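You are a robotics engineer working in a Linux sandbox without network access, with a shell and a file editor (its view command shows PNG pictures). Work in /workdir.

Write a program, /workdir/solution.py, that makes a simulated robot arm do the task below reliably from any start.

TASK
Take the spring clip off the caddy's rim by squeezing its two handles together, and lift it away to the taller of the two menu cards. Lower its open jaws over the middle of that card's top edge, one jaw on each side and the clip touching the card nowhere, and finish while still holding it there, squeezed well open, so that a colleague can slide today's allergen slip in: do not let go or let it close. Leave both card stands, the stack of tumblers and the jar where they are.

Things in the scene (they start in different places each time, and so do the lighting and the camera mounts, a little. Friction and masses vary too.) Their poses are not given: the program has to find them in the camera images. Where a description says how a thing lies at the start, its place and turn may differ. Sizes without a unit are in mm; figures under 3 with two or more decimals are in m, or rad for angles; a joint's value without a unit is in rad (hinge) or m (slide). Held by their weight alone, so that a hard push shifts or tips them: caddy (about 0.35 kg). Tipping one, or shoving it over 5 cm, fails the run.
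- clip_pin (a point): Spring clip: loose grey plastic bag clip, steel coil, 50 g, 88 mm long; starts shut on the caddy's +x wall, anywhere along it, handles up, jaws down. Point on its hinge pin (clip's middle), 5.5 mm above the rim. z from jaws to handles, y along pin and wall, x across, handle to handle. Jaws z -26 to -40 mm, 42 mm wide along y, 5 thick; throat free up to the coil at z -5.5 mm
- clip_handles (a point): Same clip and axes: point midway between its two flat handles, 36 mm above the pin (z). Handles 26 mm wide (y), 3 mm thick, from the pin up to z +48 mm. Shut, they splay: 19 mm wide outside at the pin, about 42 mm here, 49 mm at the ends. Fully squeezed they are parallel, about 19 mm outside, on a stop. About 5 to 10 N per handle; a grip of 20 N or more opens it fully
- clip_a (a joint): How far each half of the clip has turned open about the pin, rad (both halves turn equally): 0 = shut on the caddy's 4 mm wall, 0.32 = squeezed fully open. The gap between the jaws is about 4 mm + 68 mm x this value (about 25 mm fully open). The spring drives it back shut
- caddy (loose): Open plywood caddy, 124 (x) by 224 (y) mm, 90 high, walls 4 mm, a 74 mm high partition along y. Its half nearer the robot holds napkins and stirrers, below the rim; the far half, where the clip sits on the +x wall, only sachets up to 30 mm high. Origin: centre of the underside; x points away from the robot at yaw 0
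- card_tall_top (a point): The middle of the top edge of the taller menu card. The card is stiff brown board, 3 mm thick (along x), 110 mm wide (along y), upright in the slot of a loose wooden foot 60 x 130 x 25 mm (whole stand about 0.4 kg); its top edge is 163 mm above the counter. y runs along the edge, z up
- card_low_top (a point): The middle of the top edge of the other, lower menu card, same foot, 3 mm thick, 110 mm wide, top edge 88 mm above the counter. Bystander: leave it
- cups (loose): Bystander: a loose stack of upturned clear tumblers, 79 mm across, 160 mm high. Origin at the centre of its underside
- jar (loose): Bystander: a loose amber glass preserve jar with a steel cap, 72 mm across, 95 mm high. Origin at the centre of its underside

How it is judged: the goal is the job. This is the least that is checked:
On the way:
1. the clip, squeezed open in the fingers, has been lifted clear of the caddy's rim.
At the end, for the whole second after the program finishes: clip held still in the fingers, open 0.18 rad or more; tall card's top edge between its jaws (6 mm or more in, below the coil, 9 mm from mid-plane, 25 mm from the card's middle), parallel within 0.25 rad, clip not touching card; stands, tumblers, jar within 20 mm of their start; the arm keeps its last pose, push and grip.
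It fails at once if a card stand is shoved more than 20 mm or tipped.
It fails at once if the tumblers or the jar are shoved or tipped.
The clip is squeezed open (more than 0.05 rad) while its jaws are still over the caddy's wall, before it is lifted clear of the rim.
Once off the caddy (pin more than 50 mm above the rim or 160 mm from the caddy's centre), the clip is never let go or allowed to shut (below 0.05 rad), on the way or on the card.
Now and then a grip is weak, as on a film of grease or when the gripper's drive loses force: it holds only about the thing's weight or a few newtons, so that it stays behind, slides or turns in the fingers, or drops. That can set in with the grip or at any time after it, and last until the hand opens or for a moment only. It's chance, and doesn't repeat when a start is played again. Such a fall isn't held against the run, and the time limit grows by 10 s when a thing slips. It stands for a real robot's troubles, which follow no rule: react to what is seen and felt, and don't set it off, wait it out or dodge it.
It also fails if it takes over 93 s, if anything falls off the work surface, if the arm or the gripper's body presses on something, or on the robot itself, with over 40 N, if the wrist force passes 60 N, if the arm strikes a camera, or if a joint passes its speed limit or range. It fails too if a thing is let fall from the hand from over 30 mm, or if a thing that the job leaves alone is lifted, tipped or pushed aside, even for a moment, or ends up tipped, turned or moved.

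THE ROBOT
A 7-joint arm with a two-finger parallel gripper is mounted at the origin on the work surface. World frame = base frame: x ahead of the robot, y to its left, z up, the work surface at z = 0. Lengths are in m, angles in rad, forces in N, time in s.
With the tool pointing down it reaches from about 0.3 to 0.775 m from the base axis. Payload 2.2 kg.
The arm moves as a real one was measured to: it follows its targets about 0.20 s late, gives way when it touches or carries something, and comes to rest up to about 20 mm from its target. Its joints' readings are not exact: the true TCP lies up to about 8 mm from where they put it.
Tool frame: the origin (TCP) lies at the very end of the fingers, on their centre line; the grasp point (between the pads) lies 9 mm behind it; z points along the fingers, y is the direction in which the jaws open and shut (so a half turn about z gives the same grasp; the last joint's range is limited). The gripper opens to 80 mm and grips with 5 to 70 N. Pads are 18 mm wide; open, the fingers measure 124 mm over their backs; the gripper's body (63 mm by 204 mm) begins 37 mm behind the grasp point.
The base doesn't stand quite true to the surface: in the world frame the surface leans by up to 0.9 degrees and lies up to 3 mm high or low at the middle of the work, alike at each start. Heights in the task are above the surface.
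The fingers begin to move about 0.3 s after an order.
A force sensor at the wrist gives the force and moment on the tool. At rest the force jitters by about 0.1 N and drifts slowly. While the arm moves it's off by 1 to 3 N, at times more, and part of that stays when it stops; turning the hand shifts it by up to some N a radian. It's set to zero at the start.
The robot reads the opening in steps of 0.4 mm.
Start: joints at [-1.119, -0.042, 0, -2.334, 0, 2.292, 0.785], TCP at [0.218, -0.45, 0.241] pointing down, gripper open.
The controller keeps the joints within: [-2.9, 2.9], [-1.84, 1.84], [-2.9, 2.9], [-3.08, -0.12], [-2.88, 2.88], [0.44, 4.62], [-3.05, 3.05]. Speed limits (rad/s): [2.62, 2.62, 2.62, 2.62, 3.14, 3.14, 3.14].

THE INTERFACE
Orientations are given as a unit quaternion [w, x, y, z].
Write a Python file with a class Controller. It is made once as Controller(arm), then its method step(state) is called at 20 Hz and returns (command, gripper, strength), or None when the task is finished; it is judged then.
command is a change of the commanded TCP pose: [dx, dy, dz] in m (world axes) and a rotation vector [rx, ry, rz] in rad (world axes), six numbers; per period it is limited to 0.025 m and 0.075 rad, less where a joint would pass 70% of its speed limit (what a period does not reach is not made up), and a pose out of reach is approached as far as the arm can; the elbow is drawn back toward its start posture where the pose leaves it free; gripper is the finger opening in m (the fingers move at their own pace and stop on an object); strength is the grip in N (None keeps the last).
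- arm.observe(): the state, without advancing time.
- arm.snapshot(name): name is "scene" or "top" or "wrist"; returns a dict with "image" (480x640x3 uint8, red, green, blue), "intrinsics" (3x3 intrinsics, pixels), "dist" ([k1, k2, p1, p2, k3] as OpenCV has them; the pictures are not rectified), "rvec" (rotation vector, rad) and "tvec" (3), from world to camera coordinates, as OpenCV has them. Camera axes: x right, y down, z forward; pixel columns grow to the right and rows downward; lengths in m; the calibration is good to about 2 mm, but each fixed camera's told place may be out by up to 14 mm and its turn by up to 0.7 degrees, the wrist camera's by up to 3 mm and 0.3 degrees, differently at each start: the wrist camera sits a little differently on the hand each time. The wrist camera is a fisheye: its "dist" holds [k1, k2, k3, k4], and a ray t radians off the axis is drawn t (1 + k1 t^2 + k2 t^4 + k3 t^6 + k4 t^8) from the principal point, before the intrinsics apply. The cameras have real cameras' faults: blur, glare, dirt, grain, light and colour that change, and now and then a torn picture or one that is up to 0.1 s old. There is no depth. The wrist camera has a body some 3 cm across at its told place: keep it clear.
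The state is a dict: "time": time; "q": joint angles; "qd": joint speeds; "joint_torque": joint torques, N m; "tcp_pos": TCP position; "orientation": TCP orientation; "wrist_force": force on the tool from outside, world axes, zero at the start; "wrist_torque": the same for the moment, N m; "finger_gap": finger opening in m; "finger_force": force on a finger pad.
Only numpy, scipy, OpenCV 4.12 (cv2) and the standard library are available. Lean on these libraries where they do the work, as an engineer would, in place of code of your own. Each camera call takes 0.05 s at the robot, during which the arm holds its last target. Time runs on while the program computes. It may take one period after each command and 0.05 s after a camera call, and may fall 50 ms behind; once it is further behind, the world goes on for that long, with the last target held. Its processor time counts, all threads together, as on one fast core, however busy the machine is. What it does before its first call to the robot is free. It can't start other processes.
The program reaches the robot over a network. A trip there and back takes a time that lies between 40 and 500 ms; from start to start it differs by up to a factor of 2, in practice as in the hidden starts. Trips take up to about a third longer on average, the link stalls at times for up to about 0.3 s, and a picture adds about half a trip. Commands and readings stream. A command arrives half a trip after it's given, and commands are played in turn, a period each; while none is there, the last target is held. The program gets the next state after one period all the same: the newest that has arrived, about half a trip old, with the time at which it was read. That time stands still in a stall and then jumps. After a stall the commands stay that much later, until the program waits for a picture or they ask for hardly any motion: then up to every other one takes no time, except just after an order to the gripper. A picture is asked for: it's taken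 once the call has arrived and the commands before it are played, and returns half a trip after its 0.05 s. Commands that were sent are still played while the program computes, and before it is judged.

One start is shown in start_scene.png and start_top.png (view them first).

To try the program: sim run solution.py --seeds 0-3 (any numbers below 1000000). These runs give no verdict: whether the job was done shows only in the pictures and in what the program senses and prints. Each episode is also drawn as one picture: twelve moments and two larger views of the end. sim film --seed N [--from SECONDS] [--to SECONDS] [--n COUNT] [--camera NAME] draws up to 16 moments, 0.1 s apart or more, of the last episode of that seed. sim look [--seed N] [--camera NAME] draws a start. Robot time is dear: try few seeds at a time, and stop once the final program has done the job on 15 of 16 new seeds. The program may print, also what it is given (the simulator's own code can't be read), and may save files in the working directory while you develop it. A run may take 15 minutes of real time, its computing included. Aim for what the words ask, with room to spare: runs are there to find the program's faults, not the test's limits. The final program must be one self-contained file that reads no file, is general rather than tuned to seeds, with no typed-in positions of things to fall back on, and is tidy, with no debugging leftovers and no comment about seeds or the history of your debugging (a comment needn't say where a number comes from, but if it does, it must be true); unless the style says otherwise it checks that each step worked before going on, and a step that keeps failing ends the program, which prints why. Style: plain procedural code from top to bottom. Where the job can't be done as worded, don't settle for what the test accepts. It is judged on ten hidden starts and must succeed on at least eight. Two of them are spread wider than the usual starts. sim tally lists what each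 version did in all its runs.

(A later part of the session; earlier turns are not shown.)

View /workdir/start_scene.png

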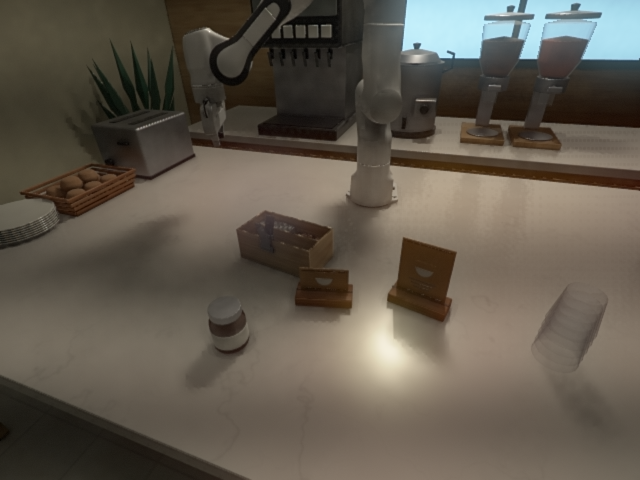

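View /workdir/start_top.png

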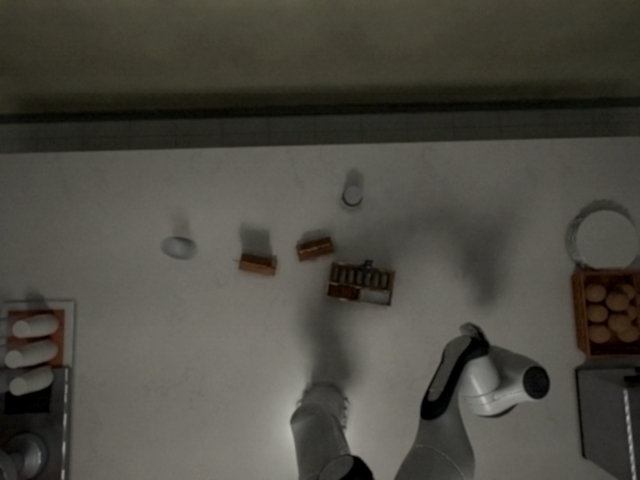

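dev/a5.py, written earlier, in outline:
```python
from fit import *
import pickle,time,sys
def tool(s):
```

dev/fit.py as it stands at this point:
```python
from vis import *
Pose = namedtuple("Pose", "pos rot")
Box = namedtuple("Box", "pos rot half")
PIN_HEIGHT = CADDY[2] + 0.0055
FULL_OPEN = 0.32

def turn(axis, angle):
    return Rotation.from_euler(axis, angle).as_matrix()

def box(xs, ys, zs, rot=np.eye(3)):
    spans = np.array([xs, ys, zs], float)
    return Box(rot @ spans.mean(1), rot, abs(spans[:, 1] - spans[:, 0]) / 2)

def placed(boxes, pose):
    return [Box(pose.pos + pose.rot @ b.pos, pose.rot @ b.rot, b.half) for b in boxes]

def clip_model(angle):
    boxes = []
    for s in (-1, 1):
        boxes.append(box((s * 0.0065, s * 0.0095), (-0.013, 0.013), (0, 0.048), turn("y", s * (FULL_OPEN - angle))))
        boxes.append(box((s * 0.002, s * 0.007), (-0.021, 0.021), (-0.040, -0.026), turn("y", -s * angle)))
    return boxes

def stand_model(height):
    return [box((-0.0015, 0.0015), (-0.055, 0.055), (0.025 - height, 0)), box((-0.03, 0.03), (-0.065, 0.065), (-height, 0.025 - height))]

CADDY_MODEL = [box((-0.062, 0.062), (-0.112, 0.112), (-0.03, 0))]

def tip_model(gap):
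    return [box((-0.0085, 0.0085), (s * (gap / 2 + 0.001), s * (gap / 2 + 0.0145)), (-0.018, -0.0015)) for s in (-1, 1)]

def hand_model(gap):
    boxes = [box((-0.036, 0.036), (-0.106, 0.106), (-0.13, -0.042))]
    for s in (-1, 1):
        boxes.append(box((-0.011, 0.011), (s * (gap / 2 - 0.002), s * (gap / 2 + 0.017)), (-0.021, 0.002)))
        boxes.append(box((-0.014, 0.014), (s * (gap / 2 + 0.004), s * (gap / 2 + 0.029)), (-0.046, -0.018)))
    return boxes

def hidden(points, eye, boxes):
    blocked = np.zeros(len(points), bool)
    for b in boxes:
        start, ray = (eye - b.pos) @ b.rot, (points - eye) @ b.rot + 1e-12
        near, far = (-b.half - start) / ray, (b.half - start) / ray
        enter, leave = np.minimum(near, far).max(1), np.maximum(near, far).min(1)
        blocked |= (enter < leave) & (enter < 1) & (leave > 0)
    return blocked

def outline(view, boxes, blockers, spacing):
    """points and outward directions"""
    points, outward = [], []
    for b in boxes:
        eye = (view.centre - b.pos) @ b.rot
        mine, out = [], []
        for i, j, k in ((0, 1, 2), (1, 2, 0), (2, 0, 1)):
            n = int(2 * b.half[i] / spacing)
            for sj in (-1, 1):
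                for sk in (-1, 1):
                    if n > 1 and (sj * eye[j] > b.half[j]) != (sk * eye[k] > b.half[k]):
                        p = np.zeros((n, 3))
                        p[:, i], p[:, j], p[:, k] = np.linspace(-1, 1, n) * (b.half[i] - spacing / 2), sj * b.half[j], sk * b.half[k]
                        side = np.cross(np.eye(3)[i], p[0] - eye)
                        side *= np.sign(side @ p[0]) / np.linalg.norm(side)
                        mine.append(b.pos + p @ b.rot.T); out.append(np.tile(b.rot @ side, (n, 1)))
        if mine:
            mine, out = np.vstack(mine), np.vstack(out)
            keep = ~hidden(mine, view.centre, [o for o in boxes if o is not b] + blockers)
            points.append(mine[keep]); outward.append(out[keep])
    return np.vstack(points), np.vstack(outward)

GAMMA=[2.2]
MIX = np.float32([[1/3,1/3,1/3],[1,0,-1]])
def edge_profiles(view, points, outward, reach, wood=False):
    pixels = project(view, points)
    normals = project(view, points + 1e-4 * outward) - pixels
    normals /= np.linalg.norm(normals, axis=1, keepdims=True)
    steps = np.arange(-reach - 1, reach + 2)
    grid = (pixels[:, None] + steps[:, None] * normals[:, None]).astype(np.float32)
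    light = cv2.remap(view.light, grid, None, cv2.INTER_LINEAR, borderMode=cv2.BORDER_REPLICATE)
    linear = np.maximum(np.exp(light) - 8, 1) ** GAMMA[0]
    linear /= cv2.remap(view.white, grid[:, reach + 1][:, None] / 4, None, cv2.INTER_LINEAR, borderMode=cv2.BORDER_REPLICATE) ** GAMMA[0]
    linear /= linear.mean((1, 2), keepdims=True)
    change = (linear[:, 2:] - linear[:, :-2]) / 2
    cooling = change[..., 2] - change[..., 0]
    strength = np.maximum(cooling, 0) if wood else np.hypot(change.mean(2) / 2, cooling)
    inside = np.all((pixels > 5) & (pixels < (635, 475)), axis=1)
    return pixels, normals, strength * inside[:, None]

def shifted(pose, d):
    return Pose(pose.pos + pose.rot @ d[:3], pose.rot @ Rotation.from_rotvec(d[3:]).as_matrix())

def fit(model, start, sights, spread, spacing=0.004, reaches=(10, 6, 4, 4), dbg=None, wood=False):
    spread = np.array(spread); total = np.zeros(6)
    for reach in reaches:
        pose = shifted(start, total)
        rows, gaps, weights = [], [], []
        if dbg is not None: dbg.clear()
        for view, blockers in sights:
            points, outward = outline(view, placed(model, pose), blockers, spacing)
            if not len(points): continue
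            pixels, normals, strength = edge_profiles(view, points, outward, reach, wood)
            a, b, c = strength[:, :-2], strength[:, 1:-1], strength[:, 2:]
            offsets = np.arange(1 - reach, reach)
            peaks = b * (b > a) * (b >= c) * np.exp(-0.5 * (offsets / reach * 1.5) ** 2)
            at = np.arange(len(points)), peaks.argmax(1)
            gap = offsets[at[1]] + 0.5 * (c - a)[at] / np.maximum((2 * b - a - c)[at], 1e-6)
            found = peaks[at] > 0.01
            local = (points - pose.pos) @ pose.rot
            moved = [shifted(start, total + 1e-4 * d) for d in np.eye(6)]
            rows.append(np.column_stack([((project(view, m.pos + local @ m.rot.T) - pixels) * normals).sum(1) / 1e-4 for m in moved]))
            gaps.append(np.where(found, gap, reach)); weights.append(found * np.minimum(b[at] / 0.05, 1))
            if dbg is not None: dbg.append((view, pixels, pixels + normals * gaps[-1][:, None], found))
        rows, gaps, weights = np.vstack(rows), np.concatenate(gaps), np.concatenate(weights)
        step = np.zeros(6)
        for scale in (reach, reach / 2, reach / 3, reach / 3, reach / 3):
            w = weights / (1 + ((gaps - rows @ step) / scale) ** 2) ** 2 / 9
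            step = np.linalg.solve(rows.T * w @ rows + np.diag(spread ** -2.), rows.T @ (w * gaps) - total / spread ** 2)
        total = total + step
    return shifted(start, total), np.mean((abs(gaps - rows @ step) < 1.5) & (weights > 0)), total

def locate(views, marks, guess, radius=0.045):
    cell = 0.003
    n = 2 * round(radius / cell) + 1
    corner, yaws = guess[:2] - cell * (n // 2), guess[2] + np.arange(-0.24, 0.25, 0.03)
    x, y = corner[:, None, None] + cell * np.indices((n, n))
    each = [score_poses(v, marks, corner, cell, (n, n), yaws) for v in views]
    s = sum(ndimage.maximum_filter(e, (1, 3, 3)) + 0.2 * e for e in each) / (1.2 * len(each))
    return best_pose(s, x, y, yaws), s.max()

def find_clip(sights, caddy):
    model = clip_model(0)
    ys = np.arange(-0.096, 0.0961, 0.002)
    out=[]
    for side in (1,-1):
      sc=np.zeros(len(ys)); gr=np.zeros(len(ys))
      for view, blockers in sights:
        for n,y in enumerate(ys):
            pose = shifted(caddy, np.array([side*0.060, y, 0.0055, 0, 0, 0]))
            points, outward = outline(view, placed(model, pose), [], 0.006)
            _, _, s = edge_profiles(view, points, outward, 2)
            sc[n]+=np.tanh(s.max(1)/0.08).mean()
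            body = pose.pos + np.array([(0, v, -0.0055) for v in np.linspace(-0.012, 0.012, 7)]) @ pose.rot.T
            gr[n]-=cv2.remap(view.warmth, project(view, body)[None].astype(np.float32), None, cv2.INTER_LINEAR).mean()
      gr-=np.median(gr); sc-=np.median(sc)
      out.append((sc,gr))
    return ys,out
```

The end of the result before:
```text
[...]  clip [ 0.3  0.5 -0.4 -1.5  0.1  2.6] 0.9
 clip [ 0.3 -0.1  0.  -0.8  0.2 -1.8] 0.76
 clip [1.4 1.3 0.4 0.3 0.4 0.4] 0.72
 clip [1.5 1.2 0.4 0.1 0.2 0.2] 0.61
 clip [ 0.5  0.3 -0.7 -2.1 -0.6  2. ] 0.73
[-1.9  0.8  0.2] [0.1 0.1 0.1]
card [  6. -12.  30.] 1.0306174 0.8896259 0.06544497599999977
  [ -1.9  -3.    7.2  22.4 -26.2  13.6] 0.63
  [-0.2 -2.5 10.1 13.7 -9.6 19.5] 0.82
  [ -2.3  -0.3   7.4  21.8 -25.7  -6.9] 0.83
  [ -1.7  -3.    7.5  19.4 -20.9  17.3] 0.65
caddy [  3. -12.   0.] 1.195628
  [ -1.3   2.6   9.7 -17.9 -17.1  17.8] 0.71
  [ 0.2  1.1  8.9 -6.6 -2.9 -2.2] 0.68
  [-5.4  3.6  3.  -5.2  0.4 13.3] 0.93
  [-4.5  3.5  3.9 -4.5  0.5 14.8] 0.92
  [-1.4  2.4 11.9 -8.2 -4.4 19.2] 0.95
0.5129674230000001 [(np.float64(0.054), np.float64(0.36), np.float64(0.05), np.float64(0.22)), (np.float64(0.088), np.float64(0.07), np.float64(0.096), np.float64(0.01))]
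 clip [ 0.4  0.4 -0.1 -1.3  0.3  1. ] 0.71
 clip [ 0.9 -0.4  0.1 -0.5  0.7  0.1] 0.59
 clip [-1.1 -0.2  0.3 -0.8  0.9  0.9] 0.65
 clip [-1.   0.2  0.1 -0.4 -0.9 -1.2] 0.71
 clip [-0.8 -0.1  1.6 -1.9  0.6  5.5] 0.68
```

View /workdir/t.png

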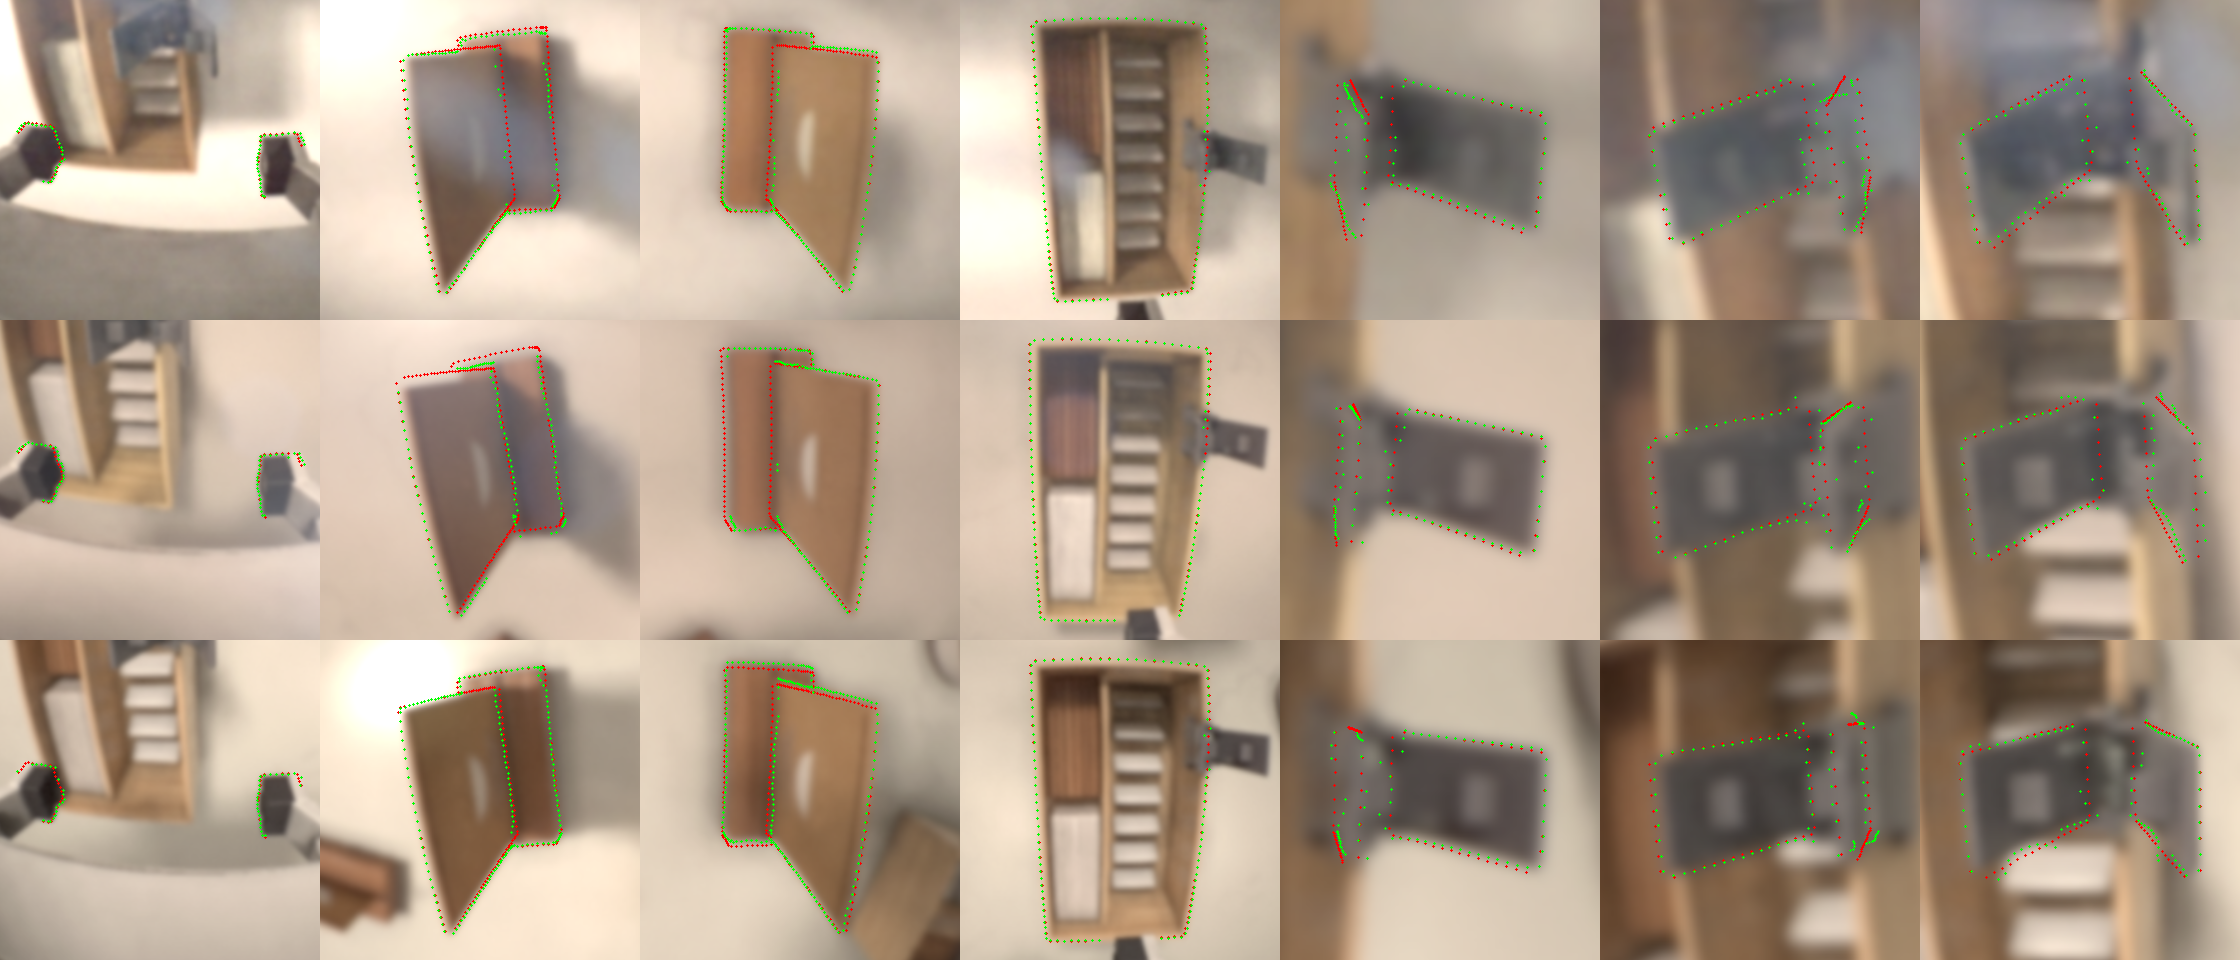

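```bash
cd /workdir/dev; cat > a6.py <<'E'
from a5 import *
o=[];ims=[]
for k in range(1,14):
    D=pickle.load(open(f'data/s{k}.pkl','rb')); v=make_view(D['wrist']);t=tool(D['state']);g=D['state']['finger_gap'];dbg=[]
    p,q,d=fit(tip_model(g),t,[(v,placed(hand_model(g)[2::2],t))],[.002]*3+[1e-4]*3,.002,dbg=dbg);print(k,d[:3]*1e3,round(q,2));o.append(d[:3]);ims+=[draw(dbg,900)[0][350:550]]
print(np.mean(o,0)*1e3,np.std(o,0)*1e3)
cv2.imwrite('../t.png',np.hstack([np.vstack(ims[:6]),np.vstack(ims[6:12])]))
E
python3 a6.py
```

View /workdir/t.png

```text
1 [-2.4 -2.3  0.4] 0.84
2 [-2.7 -0.3 -0.2] 0.7
3 [-1.6 -0.2  0.4] 0.78
4 [-0.2 -0.3  1.8] 0.65
5 [1.1 0.  1.4] 0.63
6 [-1.7  0.4 -0.4] 0.84
7 [-1.7 -1.1  0.6] 0.75
8 [-1.8 -1.6  0.1] 0.8
9 [-1.6  0.8  0.3] 0.82
10 [-2.  -1.6  0.4] 0.53
11 [-2.3 -0.1 -0.2] 0.67
12 [-0.9 -0.6  0.1] 0.79
13 [-1.8  0.9  0.2] 0.78
[-1.5 -0.5  0.4] [1.  0.9 0.6]
```

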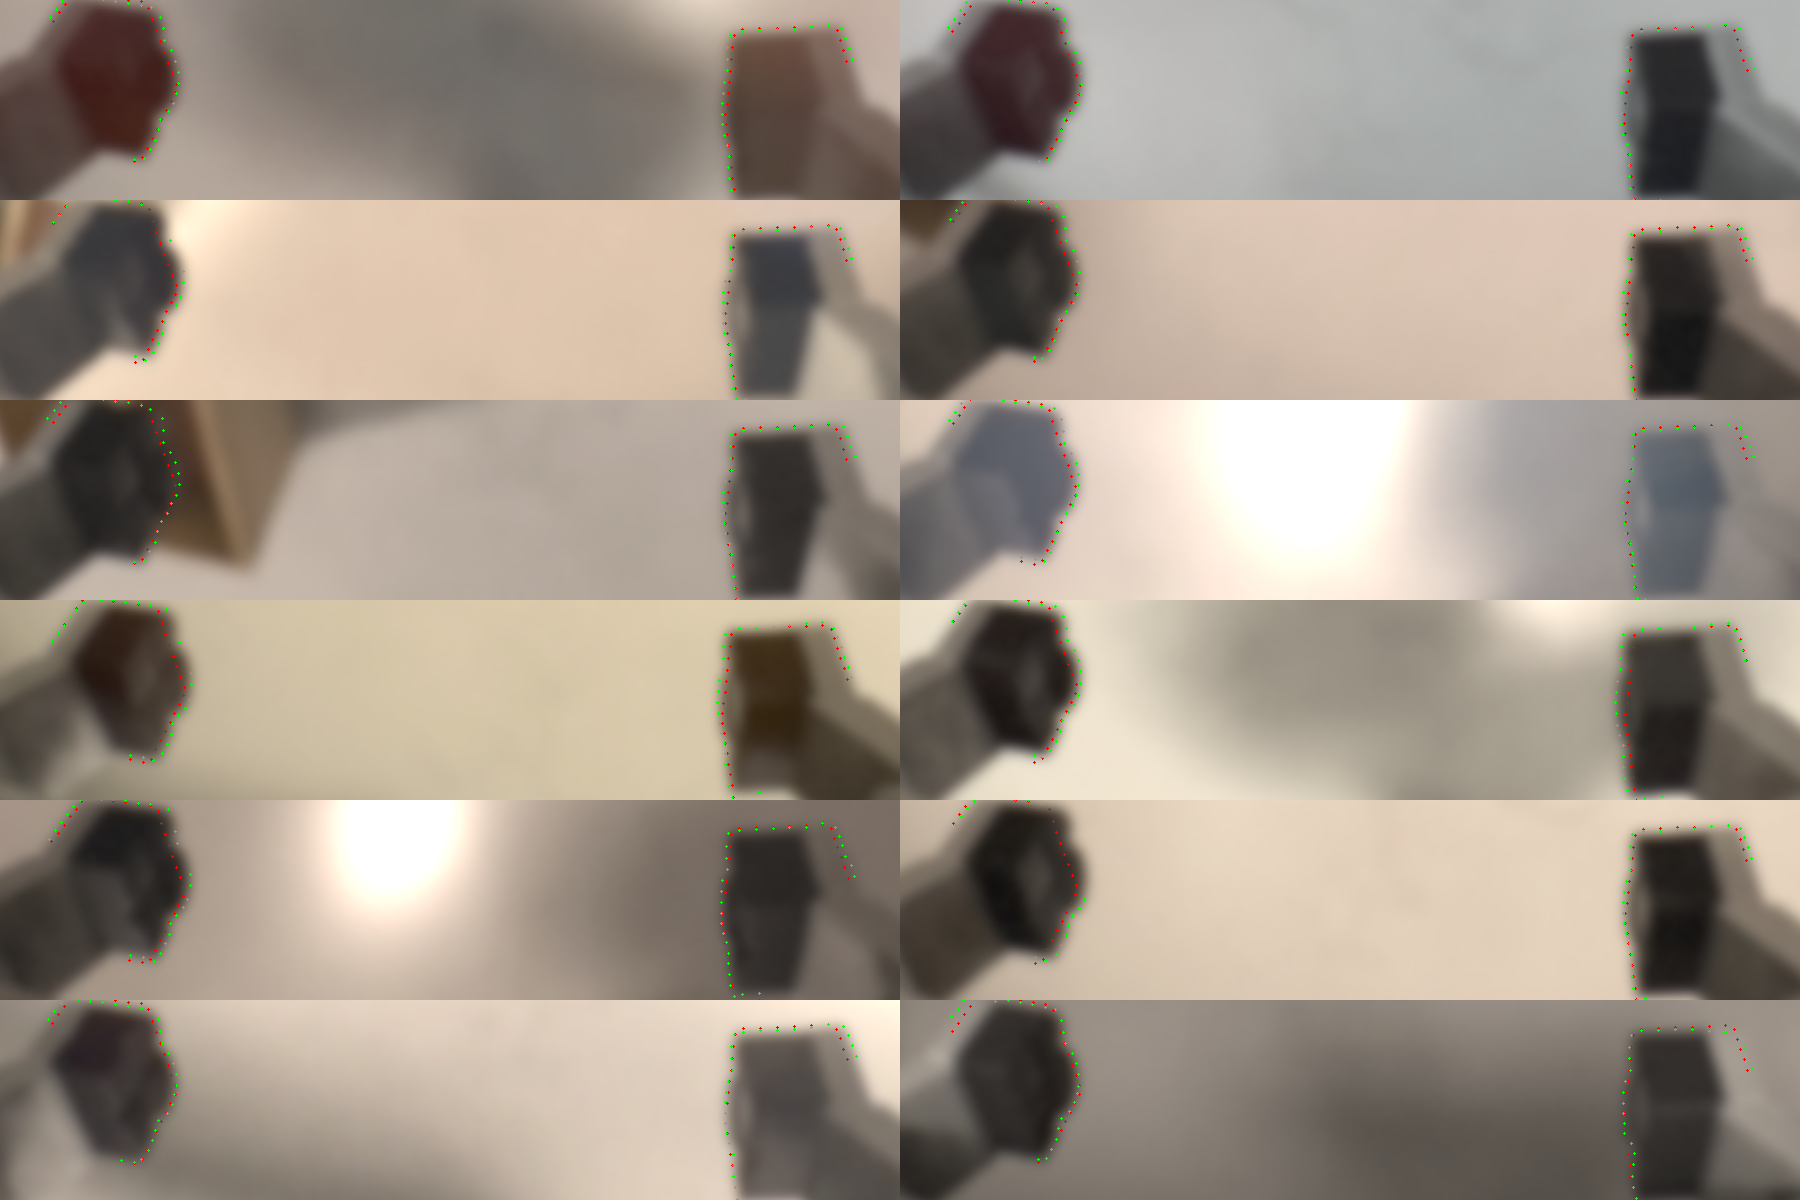

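```bash
cd /workdir; cat > solution.py <<'E'
"""Take the spring clip off the caddy and hold it open over the tall menu card.

The fixed cameras find the caddy and the stands roughly. The wrist camera then
measures them by fitting box models to their outlines. The job is written as
generators: each yield is one 20 Hz command.
"""
from collections import namedtuple
from types import SimpleNamespace

import cv2
import numpy as np
from scipy import ndimage
from scipy.spatial.transform import Rotation

cv2.setNumThreads(1)

# Sizes of the things (m, rad).
CADDY = (0.124, 0.224, 0.090)
CADDY_WALL = 0.004
FOOT = (0.060, 0.130, 0.025)
CARD_THICK, CARD_WIDTH = 0.003, 0.110
TALL, LOW = 0.163, 0.088
PIN_OVER_RIM = 0.0055
JAW_END = 0.040          # below the pin
FULL_OPEN = 0.32
SQUEEZED = 0.019         # across the handles when the clip is fully open

# How the job is done.
HAND_OPEN = 0.080
GRIP = 50.0              # N
TCP_OVER_PIN = 0.026     # puts the middle of the pads 35 mm above the pin
TRAVEL_Z = 0.275         # TCP height at which the held clip clears everything
CARD_DEPTH = 0.019       # how far the card's edge goes in between the jaws
WRIST_HOME = -0.8        # the last joint is kept near this angle
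RATE = 20
TRIES = 3

Pose = namedtuple("Pose", "pos rot")
Box = namedtuple("Box", "pos rot half")
View = namedtuple("View", "light warmth white matrix dist rot eye blockers")


class GiveUp(Exception):
    """A step has failed for good."""


class Slipped(Exception):
    """The fingers no longer hold the clip squeezed open."""


# ---------------------------------------------------------------- geometry

def turn(axis, angle):
    return Rotation.from_euler(axis, angle).as_matrix()


def shifted(pose, move, spin=(0, 0, 0)):
    """The pose moved and turned in its own axes."""
    return Pose(pose.pos + pose.rot @ move, pose.rot @ Rotation.from_rotvec(spin).as_matrix())


def raised(pose, height):
    return Pose(pose.pos + (0, 0, height), pose.rot)


def compose(outer, inner):
    return Pose(outer.pos + outer.rot @ inner.pos, outer.rot @ inner.rot)


def inverse(pose):
    return Pose(-pose.rot.T @ pose.pos, pose.rot.T)


def heading(pose):
    return np.arctan2(pose.rot[1, 0], pose.rot[0, 0])


def upright(x, y, yaw, z):
    return Pose(np.array([x, y, z]), turn("z", yaw))


def levelled(pose):
    return Pose(pose.pos, turn("z", heading(pose)))


def wrap(angle, period=2 * np.pi):
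    return (angle + period / 2) % period - period / 2


def tool_pose(state):
    return Pose(np.array(state["tcp_pos"]), Rotation.from_quat(state["orientation"], scalar_first=True).as_matrix())


# The clip in the tool frame when it is gripped as planned.
CLIP_IN_HAND = Pose(np.array([0, 0, TCP_OVER_PIN]), np.array([[0.0, 1, 0], [1, 0, 0], [0, 0, -1]]))


def hand_for(clip, in_hand=CLIP_IN_HAND):
    """The hand pose that goes with this clip pose."""
    return compose(clip, inverse(in_hand))


def facing_hand(pose):
    """Of a symmetric thing's two half turns, the one that suits the last joint."""
    hand_yaw = np.pi / 4 + np.arctan2(pose.pos[1], pose.pos[0]) - WRIST_HOME
    suits = abs(wrap(heading(hand_for(pose)) - hand_yaw)) <= np.pi / 2
    return pose if suits else shifted(pose, (0, 0, 0), (0, 0, np.pi))


# ---------------------------------------------------------------- box models

def box(xs, ys, zs, rot=np.eye(3)):
    spans = np.array([xs, ys, zs], float)
    return Box(rot @ spans.mean(1), rot, abs(spans[:, 1] - spans[:, 0]) / 2)


def slab(size_x, size_y, zs):
    return box((-size_x / 2, size_x / 2), (-size_y / 2, size_y / 2), zs)


def placed(model, pose):
    return [Box(*compose(pose, b), b.half) for b in model]


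def handles_model(angle):
    """Origin at the pin, as for all parts of the clip."""
    return [box((s * 0.0065, s * 0.0095), (-0.013, 0.013), (0, 0.048), turn("y", s * (FULL_OPEN - angle)))
            for s in (-1, 1)]


def jaws_model(angle):
    return [box((s * 0.002, s * 0.007), (-0.021, 0.021), (-JAW_END, -0.026), turn("y", -s * angle))
            for s in (-1, 1)]


def stand_model():
    """The tall stand, origin at the middle of the card's top edge."""
    return [slab(CARD_THICK, CARD_WIDTH, (FOOT[2] - TALL, 0)), slab(*FOOT[:2], (-TALL, FOOT[2] - TALL))]


def rim_model():
    """The caddy's upper part, origin at the middle of the rim."""
    return [slab(*CADDY[:2], (-0.03, 0))]


def tips_model(gap):
    return [box((-0.0085, 0.0085), (s * (gap / 2 + 0.001), s * (gap / 2 + 0.0145)), (-0.018, -0.0015))
            for s in (-1, 1)]


def hand_model(gap):
    """Generous boxes round the body, the two fingers and, last, their tips."""
    body = [slab(0.072, 0.212, (-0.13, -0.042))]
    fingers = [box((-0.014, 0.014), (s * (gap / 2 + 0.004), s * (gap / 2 + 0.029)), (-0.046, -0.018))
               for s in (-1, 1)]
    tips = [box((-0.011, 0.011), (s * (gap / 2 - 0.002), s * (gap / 2 + 0.017)), (-0.021, 0.002))
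            for s in (-1, 1)]
    return body + fingers + tips


# ---------------------------------------------------------------- pictures

def make_view(shot):
    """A picture as log light and as warmth (red over blue, against the counter round about)."""
    image = shot["image"]
    light = np.log(cv2.GaussianBlur(image.astype(np.float32), (0, 0), 1.0) + 8)
    small = cv2.resize(image, None, fx=0.25, fy=0.25, interpolation=cv2.INTER_AREA)
    white = cv2.resize(cv2.medianBlur(small, 41).astype(np.float32), image.shape[1::-1]) + 1
    tint = light - np.log(white + 7)
    rot = Rotation.from_rotvec(np.ravel(shot["rvec"])).as_matrix()
    return View(light, tint[..., 0] - tint[..., 2], white, np.array(shot["intrinsics"], float),
                np.array(shot["dist"], float).ravel(), rot, -rot.T @ np.ravel(shot["tvec"]), [])


def lens(view):
    return cv2.fisheye if len(view.dist) == 4 else cv2


def project(view, points):
    rays = ((points - view.eye) @ view.rot.T).reshape(-1, 1, 3)
    return lens(view).projectPoints(rays, np.zeros(3), np.zeros(3), view.matrix, view.dist)[0].reshape(-1, 2)


def sample(image, pixels):
    return cv2.remap(image, pixels.astype(np.float32), None, cv2.INTER_LINEAR, borderMode=cv2.BORDER_REPLICATE)


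# ---------------------------------------------------------------- search over place and turn

def rectangle_marks(size, count):
    """Points (x, y, z, direction) on a box's top edges; direction 1 runs along y, -1 along x."""
    marks = []
    for side in (-0.5, 0.5):
        marks += [(side * size[0], t * size[1], size[2], 1) for t in np.linspace(-0.45, 0.45, count)]
        marks += [(t * size[0], side * size[1], size[2], -1) for t in np.linspace(-0.4, 0.4, count // 2)]
    return marks


def caddy_marks():
    """Where the caddy shows edges and where it shows wood."""
    edges = rectangle_marks(CADDY, 12)
    wood = [(0.93 * x, 0.96 * y, z) for x, y, z, _ in edges]
    return edges, wood + [(x, y, 0.025) for x in (-0.04, 0.04) for y in (-0.09, 0.09)]


def stand_marks(height):
    edges = rectangle_marks(FOOT, 8) + [(0, y, height, 1) for y in np.linspace(-0.05, 0.05, 12)]
    wood = [(x, y, FOOT[2]) for x in (-0.02, 0.02) for y in np.linspace(-0.055, 0.055, 4)]
    return edges, wood + [(0, y, height - d) for y in np.linspace(-0.045, 0.045, 4) for d in (0.015, 0.045)]


def plan_maps(view, corner, cell, shape, z):
    """Edge direction (cosine and sine of twice its angle) and warmth on a level grid."""
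    to_ray = view.rot @ np.column_stack([(0, cell, 0), (cell, 0, 0), np.r_[corner, z] - view.eye])
    pixels = np.dstack(lens(view).initUndistortRectifyMap(
        view.matrix, view.dist, np.linalg.inv(to_ray), np.eye(3), shape[::-1], cv2.CV_32FC1))
    light = sample(view.light, pixels)
    gx, gy = (cv2.Sobel(light, cv2.CV_32F, *order, scale=1 / 8) for order in ((0, 1), (1, 0)))
    xx, yy, xy = ((a * b).mean(2) for a, b in ((gx, gx), (gy, gy), (gx, gy)))
    norm = xx + yy + 0.04 ** 2
    return (xx - yy) / norm, 2 * xy / norm, np.tanh(sample(view.warmth, pixels) / 0.25)


def score_poses(view, marks, grid):
    """How well the marks match the picture, for each turn and place of the grid."""
    edges, wood = marks
    pad = int(0.13 / grid.cell) + 1
    rows, cols = grid.x.shape
    maps = {z: plan_maps(view, grid.corner - pad * grid.cell, grid.cell, (rows + 2 * pad, cols + 2 * pad), z)
            for z in {mark[2] for mark in edges + wood}}

    def window(image, x, y, c, s):
        i, j = pad + round((c * x - s * y) / grid.cell), pad + round((s * x + c * y) / grid.cell)
        return image[i:i + rows, j:j + cols]

    scores = []
    for yaw in grid.yaws:
        c, s = float(np.cos(yaw)), float(np.sin(yaw))
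        along = {z: maps[z][0] * (c * c - s * s) + maps[z][1] * (2 * c * s) for z in {mark[2] for mark in edges}}
        scores.append(sum(sign * window(along[z], x, y, c, s) for x, y, z, sign in edges) / len(edges)
                      + 0.5 * sum(window(maps[z][2], x, y, c, s) for x, y, z in wood) / len(wood))
    return np.array(scores)


def make_grid(corner, cell, shape, yaws):
    x, y = np.reshape(corner, (2, 1, 1)) + cell * np.indices(shape)
    return SimpleNamespace(corner=np.array(corner), cell=cell, x=x, y=y, yaws=yaws)


def agreed_scores(views, marks, grid, slack):
    """Scores of all views together; the views may disagree by `slack` grid steps."""
    each = [score_poses(view, marks, grid) for view in views]
    loose = [ndimage.maximum_filter(s, slack, mode=("wrap", "nearest", "nearest")) for s in each]
    return (sum(loose) + 0.2 * sum(each)) / (1.2 * len(views))


def best_place(scores, grid):
    k, i, j = np.unravel_index(scores.argmax(), scores.shape)
    return np.array([grid.x[i, j], grid.y[i, j], grid.yaws[k]])


def footprint(grid, place, size, margin):
    c, s = np.cos(place[2]), np.sin(place[2])
    dx, dy = grid.x - place[0], grid.y - place[1]
    return (abs(c * dx + s * dy) < size[0] / 2 + margin) & (abs(c * dy - s * dx) < size[1] / 2 + margin)


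def survey(views):
    """Rough (x, y, yaw) of the caddy and of both stands, the likelier tall one first, or None."""
    grid = make_grid((0.2, -0.6), 0.005, (130, 240), np.linspace(-np.pi / 2, np.pi / 2, 36, endpoint=False))
    caddy, tall, low = (agreed_scores(views, marks, grid, (3, 9, 9))
                        for marks in (caddy_marks(), stand_marks(TALL), stand_marks(LOW)))
    free = np.hypot(grid.x, grid.y) < 0.85
    if (caddy * free).max() < 0.55:
        return None
    caddy_place = best_place(caddy * free, grid)
    free &= ~footprint(grid, caddy_place, CADDY, 0.05)
    stands = []
    for _ in range(2):
        either = np.maximum(tall, low) * free
        if either.max() < 0.5:
            return None
        place = best_place(either, grid)
        here = free & footprint(grid, place, FOOT, 0.03)
        stands.append(((low * here).max() - (tall * here).max(), place))
        free &= ~here
    return caddy_place, [place for _, place in sorted(stands, key=lambda stand: stand[0])]


def search_near(views, marks, guess):
    """The best (x, y, yaw) near a guess, and its score."""
    grid = make_grid(guess[:2] - 0.048, 0.003, (33, 33), guess[2] + np.linspace(-0.27, 0.27, 19))
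    scores = agreed_scores(views, marks, grid, (1, 3, 3))
    return best_place(scores, grid), scores.max()


# ---------------------------------------------------------------- outline fitting

def hidden(points, eye, boxes):
    blocked = np.zeros(len(points), bool)
    for b in boxes:
        start, ray = (eye - b.pos) @ b.rot, (points - eye) @ b.rot + 1e-12
        low, high = (-b.half - start) / ray, (b.half - start) / ray
        enter, leave = np.minimum(low, high).max(1), np.maximum(low, high).min(1)
        blocked |= (enter < leave) & (enter < 1) & (leave > 0)
    return blocked


def outline(view, boxes, spacing):
    """Visible points on the boxes' outlines, each with its outward direction."""
    points, outward = [np.zeros((0, 3))], [np.zeros((0, 3))]
    for b in boxes:
        eye = (view.eye - b.pos) @ b.rot
        others = [other for other in boxes if other is not b] + view.blockers
        for i, j, k in ((0, 1, 2), (1, 2, 0), (2, 0, 1)):
            count = int(2 * b.half[i] / spacing)
            for sj, sk in ((1, 1), (1, -1), (-1, 1), (-1, -1)):
                if count < 2 or (sj * eye[j] > b.half[j]) == (sk * eye[k] > b.half[k]):
                    continue
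                edge = np.zeros((count, 3))
                edge[:, i] = np.linspace(-1, 1, count) * (b.half[i] - spacing / 2)
                edge[:, j], edge[:, k] = sj * b.half[j], sk * b.half[k]
                out = np.cross(np.eye(3)[i], edge[0] - eye)
                out *= np.sign(out @ edge[0]) / np.linalg.norm(out)
                edge = b.pos + edge @ b.rot.T
                edge = edge[~hidden(edge, view.eye, others)]
                points.append(edge)
                outward.append(np.tile(b.rot @ out, (len(edge), 1)))
    return np.vstack(points), np.vstack(outward)


def edge_profiles(view, points, outward, reach, wood=False):
    """Edge strength along each point's normal, `reach` pixels either way.

    Works in linear light, where blur doesn't shift an edge. With `wood`, only
    steps from wood inside to something paler outside count.
    """
    pixels = project(view, points)
    normals = project(view, points + 1e-4 * outward) - pixels
    normals /= np.linalg.norm(normals, axis=1, keepdims=True)
    lines = pixels[:, None] + np.arange(-reach - 1, reach + 2)[:, None] * normals[:, None]
    linear = (np.maximum(np.exp(sample(view.light, lines)) - 8, 1) / sample(view.white, pixels[:, None])) ** 2.2
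    change = (linear[:, 2:] - linear[:, :-2]) / (2 * linear.mean((1, 2), keepdims=True))
    cooling = change[..., 2] - change[..., 0]
    strength = np.maximum(cooling, 0) if wood else np.hypot(change.mean(2) / 2, cooling)
    in_picture = np.all((pixels > 5) & (pixels < np.subtract(view.warmth.shape[::-1], 5)), axis=1)
    return pixels, normals, strength * in_picture[:, None]


def nearest_edges(strength, reach):
    """Offset in pixels of the best edge on each profile, and how far to trust it."""
    before, here, after = strength[:, :-2], strength[:, 1:-1], strength[:, 2:]
    offsets = np.arange(1 - reach, reach)
    peaks = here * (here > before) * (here >= after) * np.exp(-(offsets / reach) ** 2)
    at = np.arange(len(peaks)), peaks.argmax(1)
    found = peaks[at] > 0.01
    fraction = 0.5 * (after - before)[at] / np.maximum((2 * here - before - after)[at], 1e-6)
    return np.where(found, offsets[at[1]] + fraction, reach), found * np.minimum(here[at] / 0.05, 1)


def fit(model, start, views, spread, spacing=0.004, reaches=(12, 8, 5, 4), wood=False):
    """Fit a model's outline to the pictures.

    `spread` is how far the start may be out, along and about its own axes.
    Returns the pose and the share of the outline that lies on an edge.
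    """
    spread, total = np.array(spread), np.zeros(6)
    for reach in reaches:
        pose, *nudged = (shifted(start, d[:3], d[3:]) for d in total + np.vstack([np.zeros(6), 1e-4 * np.eye(6)]))
        slopes, gaps, trust = [], [], []
        for view in views:
            points, outward = outline(view, placed(model, pose), spacing)
            if len(points) == 0:
                continue
            pixels, normals, strength = edge_profiles(view, points, outward, reach, wood)
            local = (points - pose.pos) @ pose.rot
            slopes.append(np.column_stack([((project(view, p.pos + local @ p.rot.T) - pixels) * normals).sum(1) / 1e-4
                                           for p in nudged]))
            gap, weight = nearest_edges(strength, reach)
            gaps.append(gap)
            trust.append(weight)
        if not slopes:
            return start, 0.0
        slopes, gaps, trust = np.vstack(slopes), np.concatenate(gaps), np.concatenate(trust)
        step = np.zeros(6)
        for scale in reach / np.array([1, 2, 3, 3, 3]):
            weights = trust / (1 + ((gaps - slopes @ step) / scale) ** 2) ** 2 / 9
            step = np.linalg.solve(slopes.T * weights @ slopes + np.diag(spread ** -2),
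                                   slopes.T @ (weights * gaps) - total / spread ** 2)
        total = total + step
    return shifted(start, total[:3], total[3:]), np.mean((abs(gaps - slopes @ step) < 2) & (trust > 0))


def outline_support(view, boxes):
    points, outward = outline(view, boxes, 0.005)
    if len(points) == 0:
        return 0.0
    return np.tanh(edge_profiles(view, points, outward, 2)[2].max(1) / 0.08).mean()


def clip_on_wall(view, rim):
    """The clip's pose where its shut outline best matches along the caddy's +x wall."""
    across = (CADDY[0] - CADDY_WALL) / 2
    poses = [shifted(rim, (across, y, PIN_OVER_RIM)) for y in np.arange(-0.096, 0.097, 0.003)]
    model = handles_model(0) + jaws_model(0)
    support = np.array([outline_support(view, placed(model, pose)) for pose in poses])
    warmth = sample(view.warmth, project(view, np.array([pose.pos for pose in poses]))[None])[0]
    score = support - 0.5 * ndimage.uniform_filter1d(warmth, 7)
    return poses[score.argmax()]


# ---------------------------------------------------------------- moving and looking

def tick(bot, command=np.zeros(6)):
    yield command, bot.opening, GRIP
    if bot.holding and abs(bot.state["finger_gap"] - SQUEEZED) > 0.005:
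        raise Slipped(f"the finger gap went to {bot.state['finger_gap'] * 1000:.0f} mm")


def rest(bot):
    """Wait until the last commands have arrived and the arm has stopped."""
    since = bot.state["time"]
    for _ in range(3 * RATE):
        yield from tick(bot)
        if bot.state["time"] - since > 0.7 and np.abs(bot.state["qd"]).max() < 0.015:
            return


def glide(bot, start, goal, speed):
    """Command a smooth move, on an arc about the base, turning the way the last joint has room for."""
    ends = np.array([(np.hypot(*p[:2]), np.arctan2(p[1], p[0]), p[2]) for p in (start.pos, goal.pos)])
    yaw = wrap(heading(goal) - heading(start))
    last_joint = bot.state["q"][6] + ends[1, 1] - ends[0, 1] - yaw
    yaw += 2 * np.pi * round((last_joint - WRIST_HOME) / (2 * np.pi))
    tilt = Rotation.from_matrix(turn("z", -yaw) @ goal.rot @ start.rot.T).as_rotvec()
    seconds = max(np.linalg.norm(goal.pos - start.pos) / speed, (abs(yaw) + np.linalg.norm(tilt)) / 0.95)
    count = max(3, int(np.ceil(seconds * RATE)))
    last = start
    for u in np.arange(1, count + 1) / count:
        u = u * u * (3 - 2 * u)
        radius, bearing, z = ends[0] + u * (ends[1] - ends[0])
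        now = Pose(np.array([radius * np.cos(bearing), radius * np.sin(bearing), z]),
                   turn("z", u * yaw) @ Rotation.from_rotvec(u * tilt).as_matrix() @ start.rot)
        yield from tick(bot, np.r_[now.pos - last.pos, Rotation.from_matrix(now.rot @ last.rot.T).as_rotvec()])
        last = now


def move(bot, *goals, speed=0.22):
    start = tool_pose(bot.state)
    for goal in goals:
        yield from glide(bot, start, goal, speed)
        start = goal
    yield from rest(bot)


def settle(bot, goal, tolerance):
    """Make up what the arm stops short by. Returns whether it got there."""
    for attempt in range(5):
        error = compose(inverse(goal), tool_pose(bot.state))
        miss = np.linalg.norm(error.pos * (0.6, 1, 0.6)) + 0.05 * Rotation.from_matrix(error.rot).magnitude()
        if miss < tolerance * (1 + attempt / 4):
            return True
        if attempt < 4:
            yield from move(bot, goal, speed=0.06)
    return False


def viewpoint(thing, across, along, height):
    """A hand pose beside a thing, drawn in to where the arm reaches."""
    hand = hand_for(shifted(levelled(thing), (across, along, 0)))
    radius = np.hypot(*hand.pos[:2])
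    return Pose(np.r_[hand.pos[:2] * np.clip(radius, 0.32, 0.74) / radius, height], hand.rot)


def look(bot):
    """A wrist picture. The open fingertips show how the camera really sits on the hand."""
    view = make_view(bot.arm.snapshot("wrist"))
    bot.state = bot.arm.observe()
    tool, gap = tool_pose(bot.state), bot.state["finger_gap"]
    hand = placed(hand_model(gap), tool)
    if gap > HAND_OPEN - 0.003:
        tips, share = fit(tips_model(gap), tool, [view._replace(blockers=hand[1:3])],
                          [0.002] * 3 + [1e-4] * 3, 0.002, (10, 6, 4))
        if share > 0.6:
            bot.camera_offsets.append((tool.pos - tips.pos) @ tool.rot)
    offset = np.median(bot.camera_offsets, axis=0) if bot.camera_offsets else np.zeros(3)
    return view._replace(eye=view.eye + tool.rot @ offset, blockers=hand)


def work_fingers(bot, opening):
    """Order an opening and wait until the fingers have stopped."""
    bot.opening, since, gaps = opening, bot.state["time"], []
    for _ in range(4 * RATE):
        yield from tick(bot)
        gaps.append(bot.state["finger_gap"])
        if bot.state["time"] - since > 1.3 and np.ptp(gaps[-7:]) < 0.0005:
            return


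# ---------------------------------------------------------------- the steps of the job

def find_things(bot):
    for _ in range(TRIES):
        found = survey([make_view(bot.arm.snapshot(name)) for name in ("top", "scene")])
        if found:
            return found
    raise GiveUp("the fixed cameras don't show the caddy and both stands")


def measure_card(bot, stands):
    """Look at a stand from both sides; return the tall card's top edge."""
    for guess in stands + stands[:1]:
        stand = facing_hand(upright(*guess, TALL))
        sides = [viewpoint(stand, across, -0.02, 0.26) for across in (0.08, -0.12)]
        views = []
        for side in sorted(sides, key=lambda p: -p.pos[1]):
            yield from move(bot, side)
            views.append(look(bot))
        guess = np.r_[guess[:2], heading(stand)]
        place, as_tall = search_near(views, stand_marks(TALL), guess)
        _, as_low = search_near(views, stand_marks(LOW), guess)
        card, share = fit(stand_model(), upright(*place, TALL), views, [0.01] * 3 + [0.015, 0.015, 0.05])
        print('card', card.pos, heading(card), as_tall, as_low, share)  # DEV
        if as_tall > as_low and share > 0.45:
            return card
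    raise GiveUp("the wrist camera can't make out the tall card")


def find_clip(bot, caddy):
    """Look from over the caddy, where the clip's outer handle stands out against the counter."""
    for attempt in range(TRIES):
        rim = upright(*caddy, CADDY[2])
        wall = facing_hand(shifted(rim, (CADDY[0] / 2, 0, 0)))
        inward = -np.sign(wall.rot[:, 0] @ rim.rot[:, 0])
        yield from move(bot, viewpoint(wall, inward * 0.095 - 0.024, -0.03 - 0.02 * attempt, 0.235))
        view = look(bot)
        place, _ = search_near([view], caddy_marks(), caddy)
        rim, rim_share = fit(rim_model(), upright(*place, CADDY[2]), [view],
                             [0.01, 0.01, 0.015, 0.015, 0.015, 0.05], 0.006, (14, 10, 6, 4), wood=True)
        clip, share = fit(handles_model(0), clip_on_wall(view, rim), [view], [0.003] * 3 + [0.01] * 3, 0.003)
        print('rim', rim.pos, heading(rim), rim_share, 'clip', clip.pos, share)  # DEV
        if rim_share > 0.55 and share > 0.5:
            return facing_hand(clip), view
    raise GiveUp("the clip can't be found on the caddy's wall")


def grip_clip(bot, clip, first_view):
    """Bring the open fingers down beside the handles and squeeze. Returns whether the clip opened fully."""
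    yield from move(bot, raised(hand_for(levelled(clip)), 0.045))
    clip, share = fit(handles_model(0), clip, [first_view, look(bot)], [0.003] * 3 + [0.01] * 3, 0.003, (8, 5, 4))
    print('hover', bot.state['time'], clip.pos, share)  # DEV
    grasp = hand_for(levelled(clip))
    yield from settle(bot, raised(grasp, 0.04), 0.005)
    yield from move(bot, grasp, speed=0.06)
    arrived = yield from settle(bot, grasp, 0.0015)
    again, share = fit(handles_model(0), clip, [look(bot)], [0.003] * 3 + [0.01] * 3, 0.003, (8, 5, 4))  # DEV
    print('at', bot.state['time'], arrived, (again.pos - clip.pos) @ clip.rot * 1000, share, bot.state['wrist_force'])  # DEV
    yield from work_fingers(bot, 0.0)
    print('gripped', bot.state['time'], bot.state['finger_gap'], bot.state['finger_force'], bot.state['wrist_force'])  # DEV
    look(bot)  # DEV
    return abs(bot.state["finger_gap"] - SQUEEZED) < 0.003


def job(bot):
    caddy, stands = find_things(bot)
    card = yield from measure_card(bot, stands)
    clip, view = yield from find_clip(bot, caddy)
    yield from grip_clip(bot, clip, view)
    bot.holding = True
    yield from move(bot, raised(tool_pose(bot.state), 0.025), speed=0.05)
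    look(bot)
    here = tool_pose(bot.state)
    goal = hand_for(raised(levelled(card), JAW_END - CARD_DEPTH))
    yield from move(bot, raised(here, TRAVEL_Z - here.pos[2]), raised(goal, TRAVEL_Z - goal.pos[2]))
    look(bot)
    yield from move(bot, raised(goal, CARD_DEPTH + 0.012), speed=0.08)
    yield from settle(bot, raised(goal, CARD_DEPTH + 0.01), 0.0015)
    look(bot)
    yield from move(bot, goal, speed=0.04)
    print('down', (tool_pose(bot.state).pos - goal.pos) @ goal.rot * 1000)  # DEV
    yield from settle(bot, goal, 0.0015)
    look(bot)
    bot.arm.snapshot('scene')  # DEV


class Controller:
    def __init__(self, arm):
        self.bot = SimpleNamespace(arm=arm, state=None, opening=HAND_OPEN, holding=False, camera_offsets=[])
        self.job = job(self.bot)

    def step(self, state):
        self.bot.state = state
        try:
            return next(self.job, None)
        except (GiveUp, Slipped) as reason:
            print(f"Stopped: {reason}")
            return None
E
cat > dev/rec_tail.py <<'E'


import os, pickle, time as _time
np.set_printoptions(precision=4, suppress=True, linewidth=200)
class _Arm:
    def __init__(s, arm, d): s.arm=arm; s.d=d; s.n=0
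    def observe(s): return s.arm.observe()
    def snapshot(s, name):
        shot=s.arm.snapshot(name)
        with open(f'{s.d}/{s.n:02d}.pkl','wb') as f: pickle.dump((name,shot,s.arm.observe()),f)
        s.n+=1; return shot
_C=Controller
class Controller(_C):
    def __init__(s, arm):
        s.d=f'/workdir/dev/runs/{os.urandom(3).hex()}'; os.makedirs(s.d); print('REC',s.d)
        s.f=open(s.d+'/log','wb'); super().__init__(_Arm(arm,s.d))
    def step(s, st):
        r=super().step(st); pickle.dump((st,r),s.f); s.f.flush(); return r
E
cat > dev/go.sh <<'E'
#!/bin/bash
# usage: go.sh seeds [extra tail]
cd /workdir; cat solution.py dev/rec_tail.py $2 > dev/rec.py
sim run dev/rec.py --seeds $1 | tee dev/last.txt | grep -v -e printed: -e REC
awk '/^seed [0-9]+:/{s=$2; sub(":","",s)} /REC/{system("rm -rf dev/runs/s" s "; mv " $2 " dev/runs/s" s)}' dev/last.txt
E
chmod +x dev/go.sh; dev/go.sh 1,7
```

```text
seed 1: ran (41.35 s, 0.6 s of it while the program computed)
  peaks (forces smoothed over 0.04 s; joint_speed as a share of its limit): {'wrist_N': 6.47, 'joint_speed': 0.43}
    card [0.6056 0.0158 0.1705] -0.41896697390751575 1.0057048 0.83684677 0.7700258397932817
    rim [ 0.4821 -0.3262  0.1015] 0.3693879127490975 0.9523809523809523 clip [ 0.5419 -0.3121  0.1071] 0.7083333333333334
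    hover 16.275 [ 0.5427 -0.312   0.1065] 0.7291666666666666
    at 20.5333 True [ 0.9084  1.4336 -0.4825] 0.7222222222222222 [-5.388   7.0525  0.0102]
    gripped 22.25 0.015129000000000002 50.02011001110077 [-4.4581  7.3647  3.2711]
    down [ 1.2499  3.6641 -0.2116]
seed 7: ran (49.38 s, 0.52 s of it while the program computed)
  peaks (forces smoothed over 0.04 s; joint_speed as a share of its limit): {'wrist_N': 6.27, 'joint_speed': 0.34}
    card [0.4929 0.0748 0.165 ] 1.1382212630493413 1.0017688 0.790318 0.7061855670103093
    rim [ 0.492  -0.2978  0.1027] -0.7215987520210878 0.9912280701754386 clip [ 0.5666 -0.303   0.109 ] 0.78125
    hover 21.1417 [ 0.566  -0.3022  0.1098] 0.8072916666666666
    at 26.2417 True [-0.53   -0.0766 -0.4668] 0.7333333333333333 [-3.9394  0.348   0.5629]
    gripped 28.075 0.015129000000000002 49.5308512673364 [-3.5374 -0.2933  3.5844]
    down [-3.3579  1.9377 -0.7188]
seed 1 drawn, picture: /workdir/pics/film_18_1.png
seed 7 drawn, picture: /workdir/pics/film_18_7.png
2 run
```

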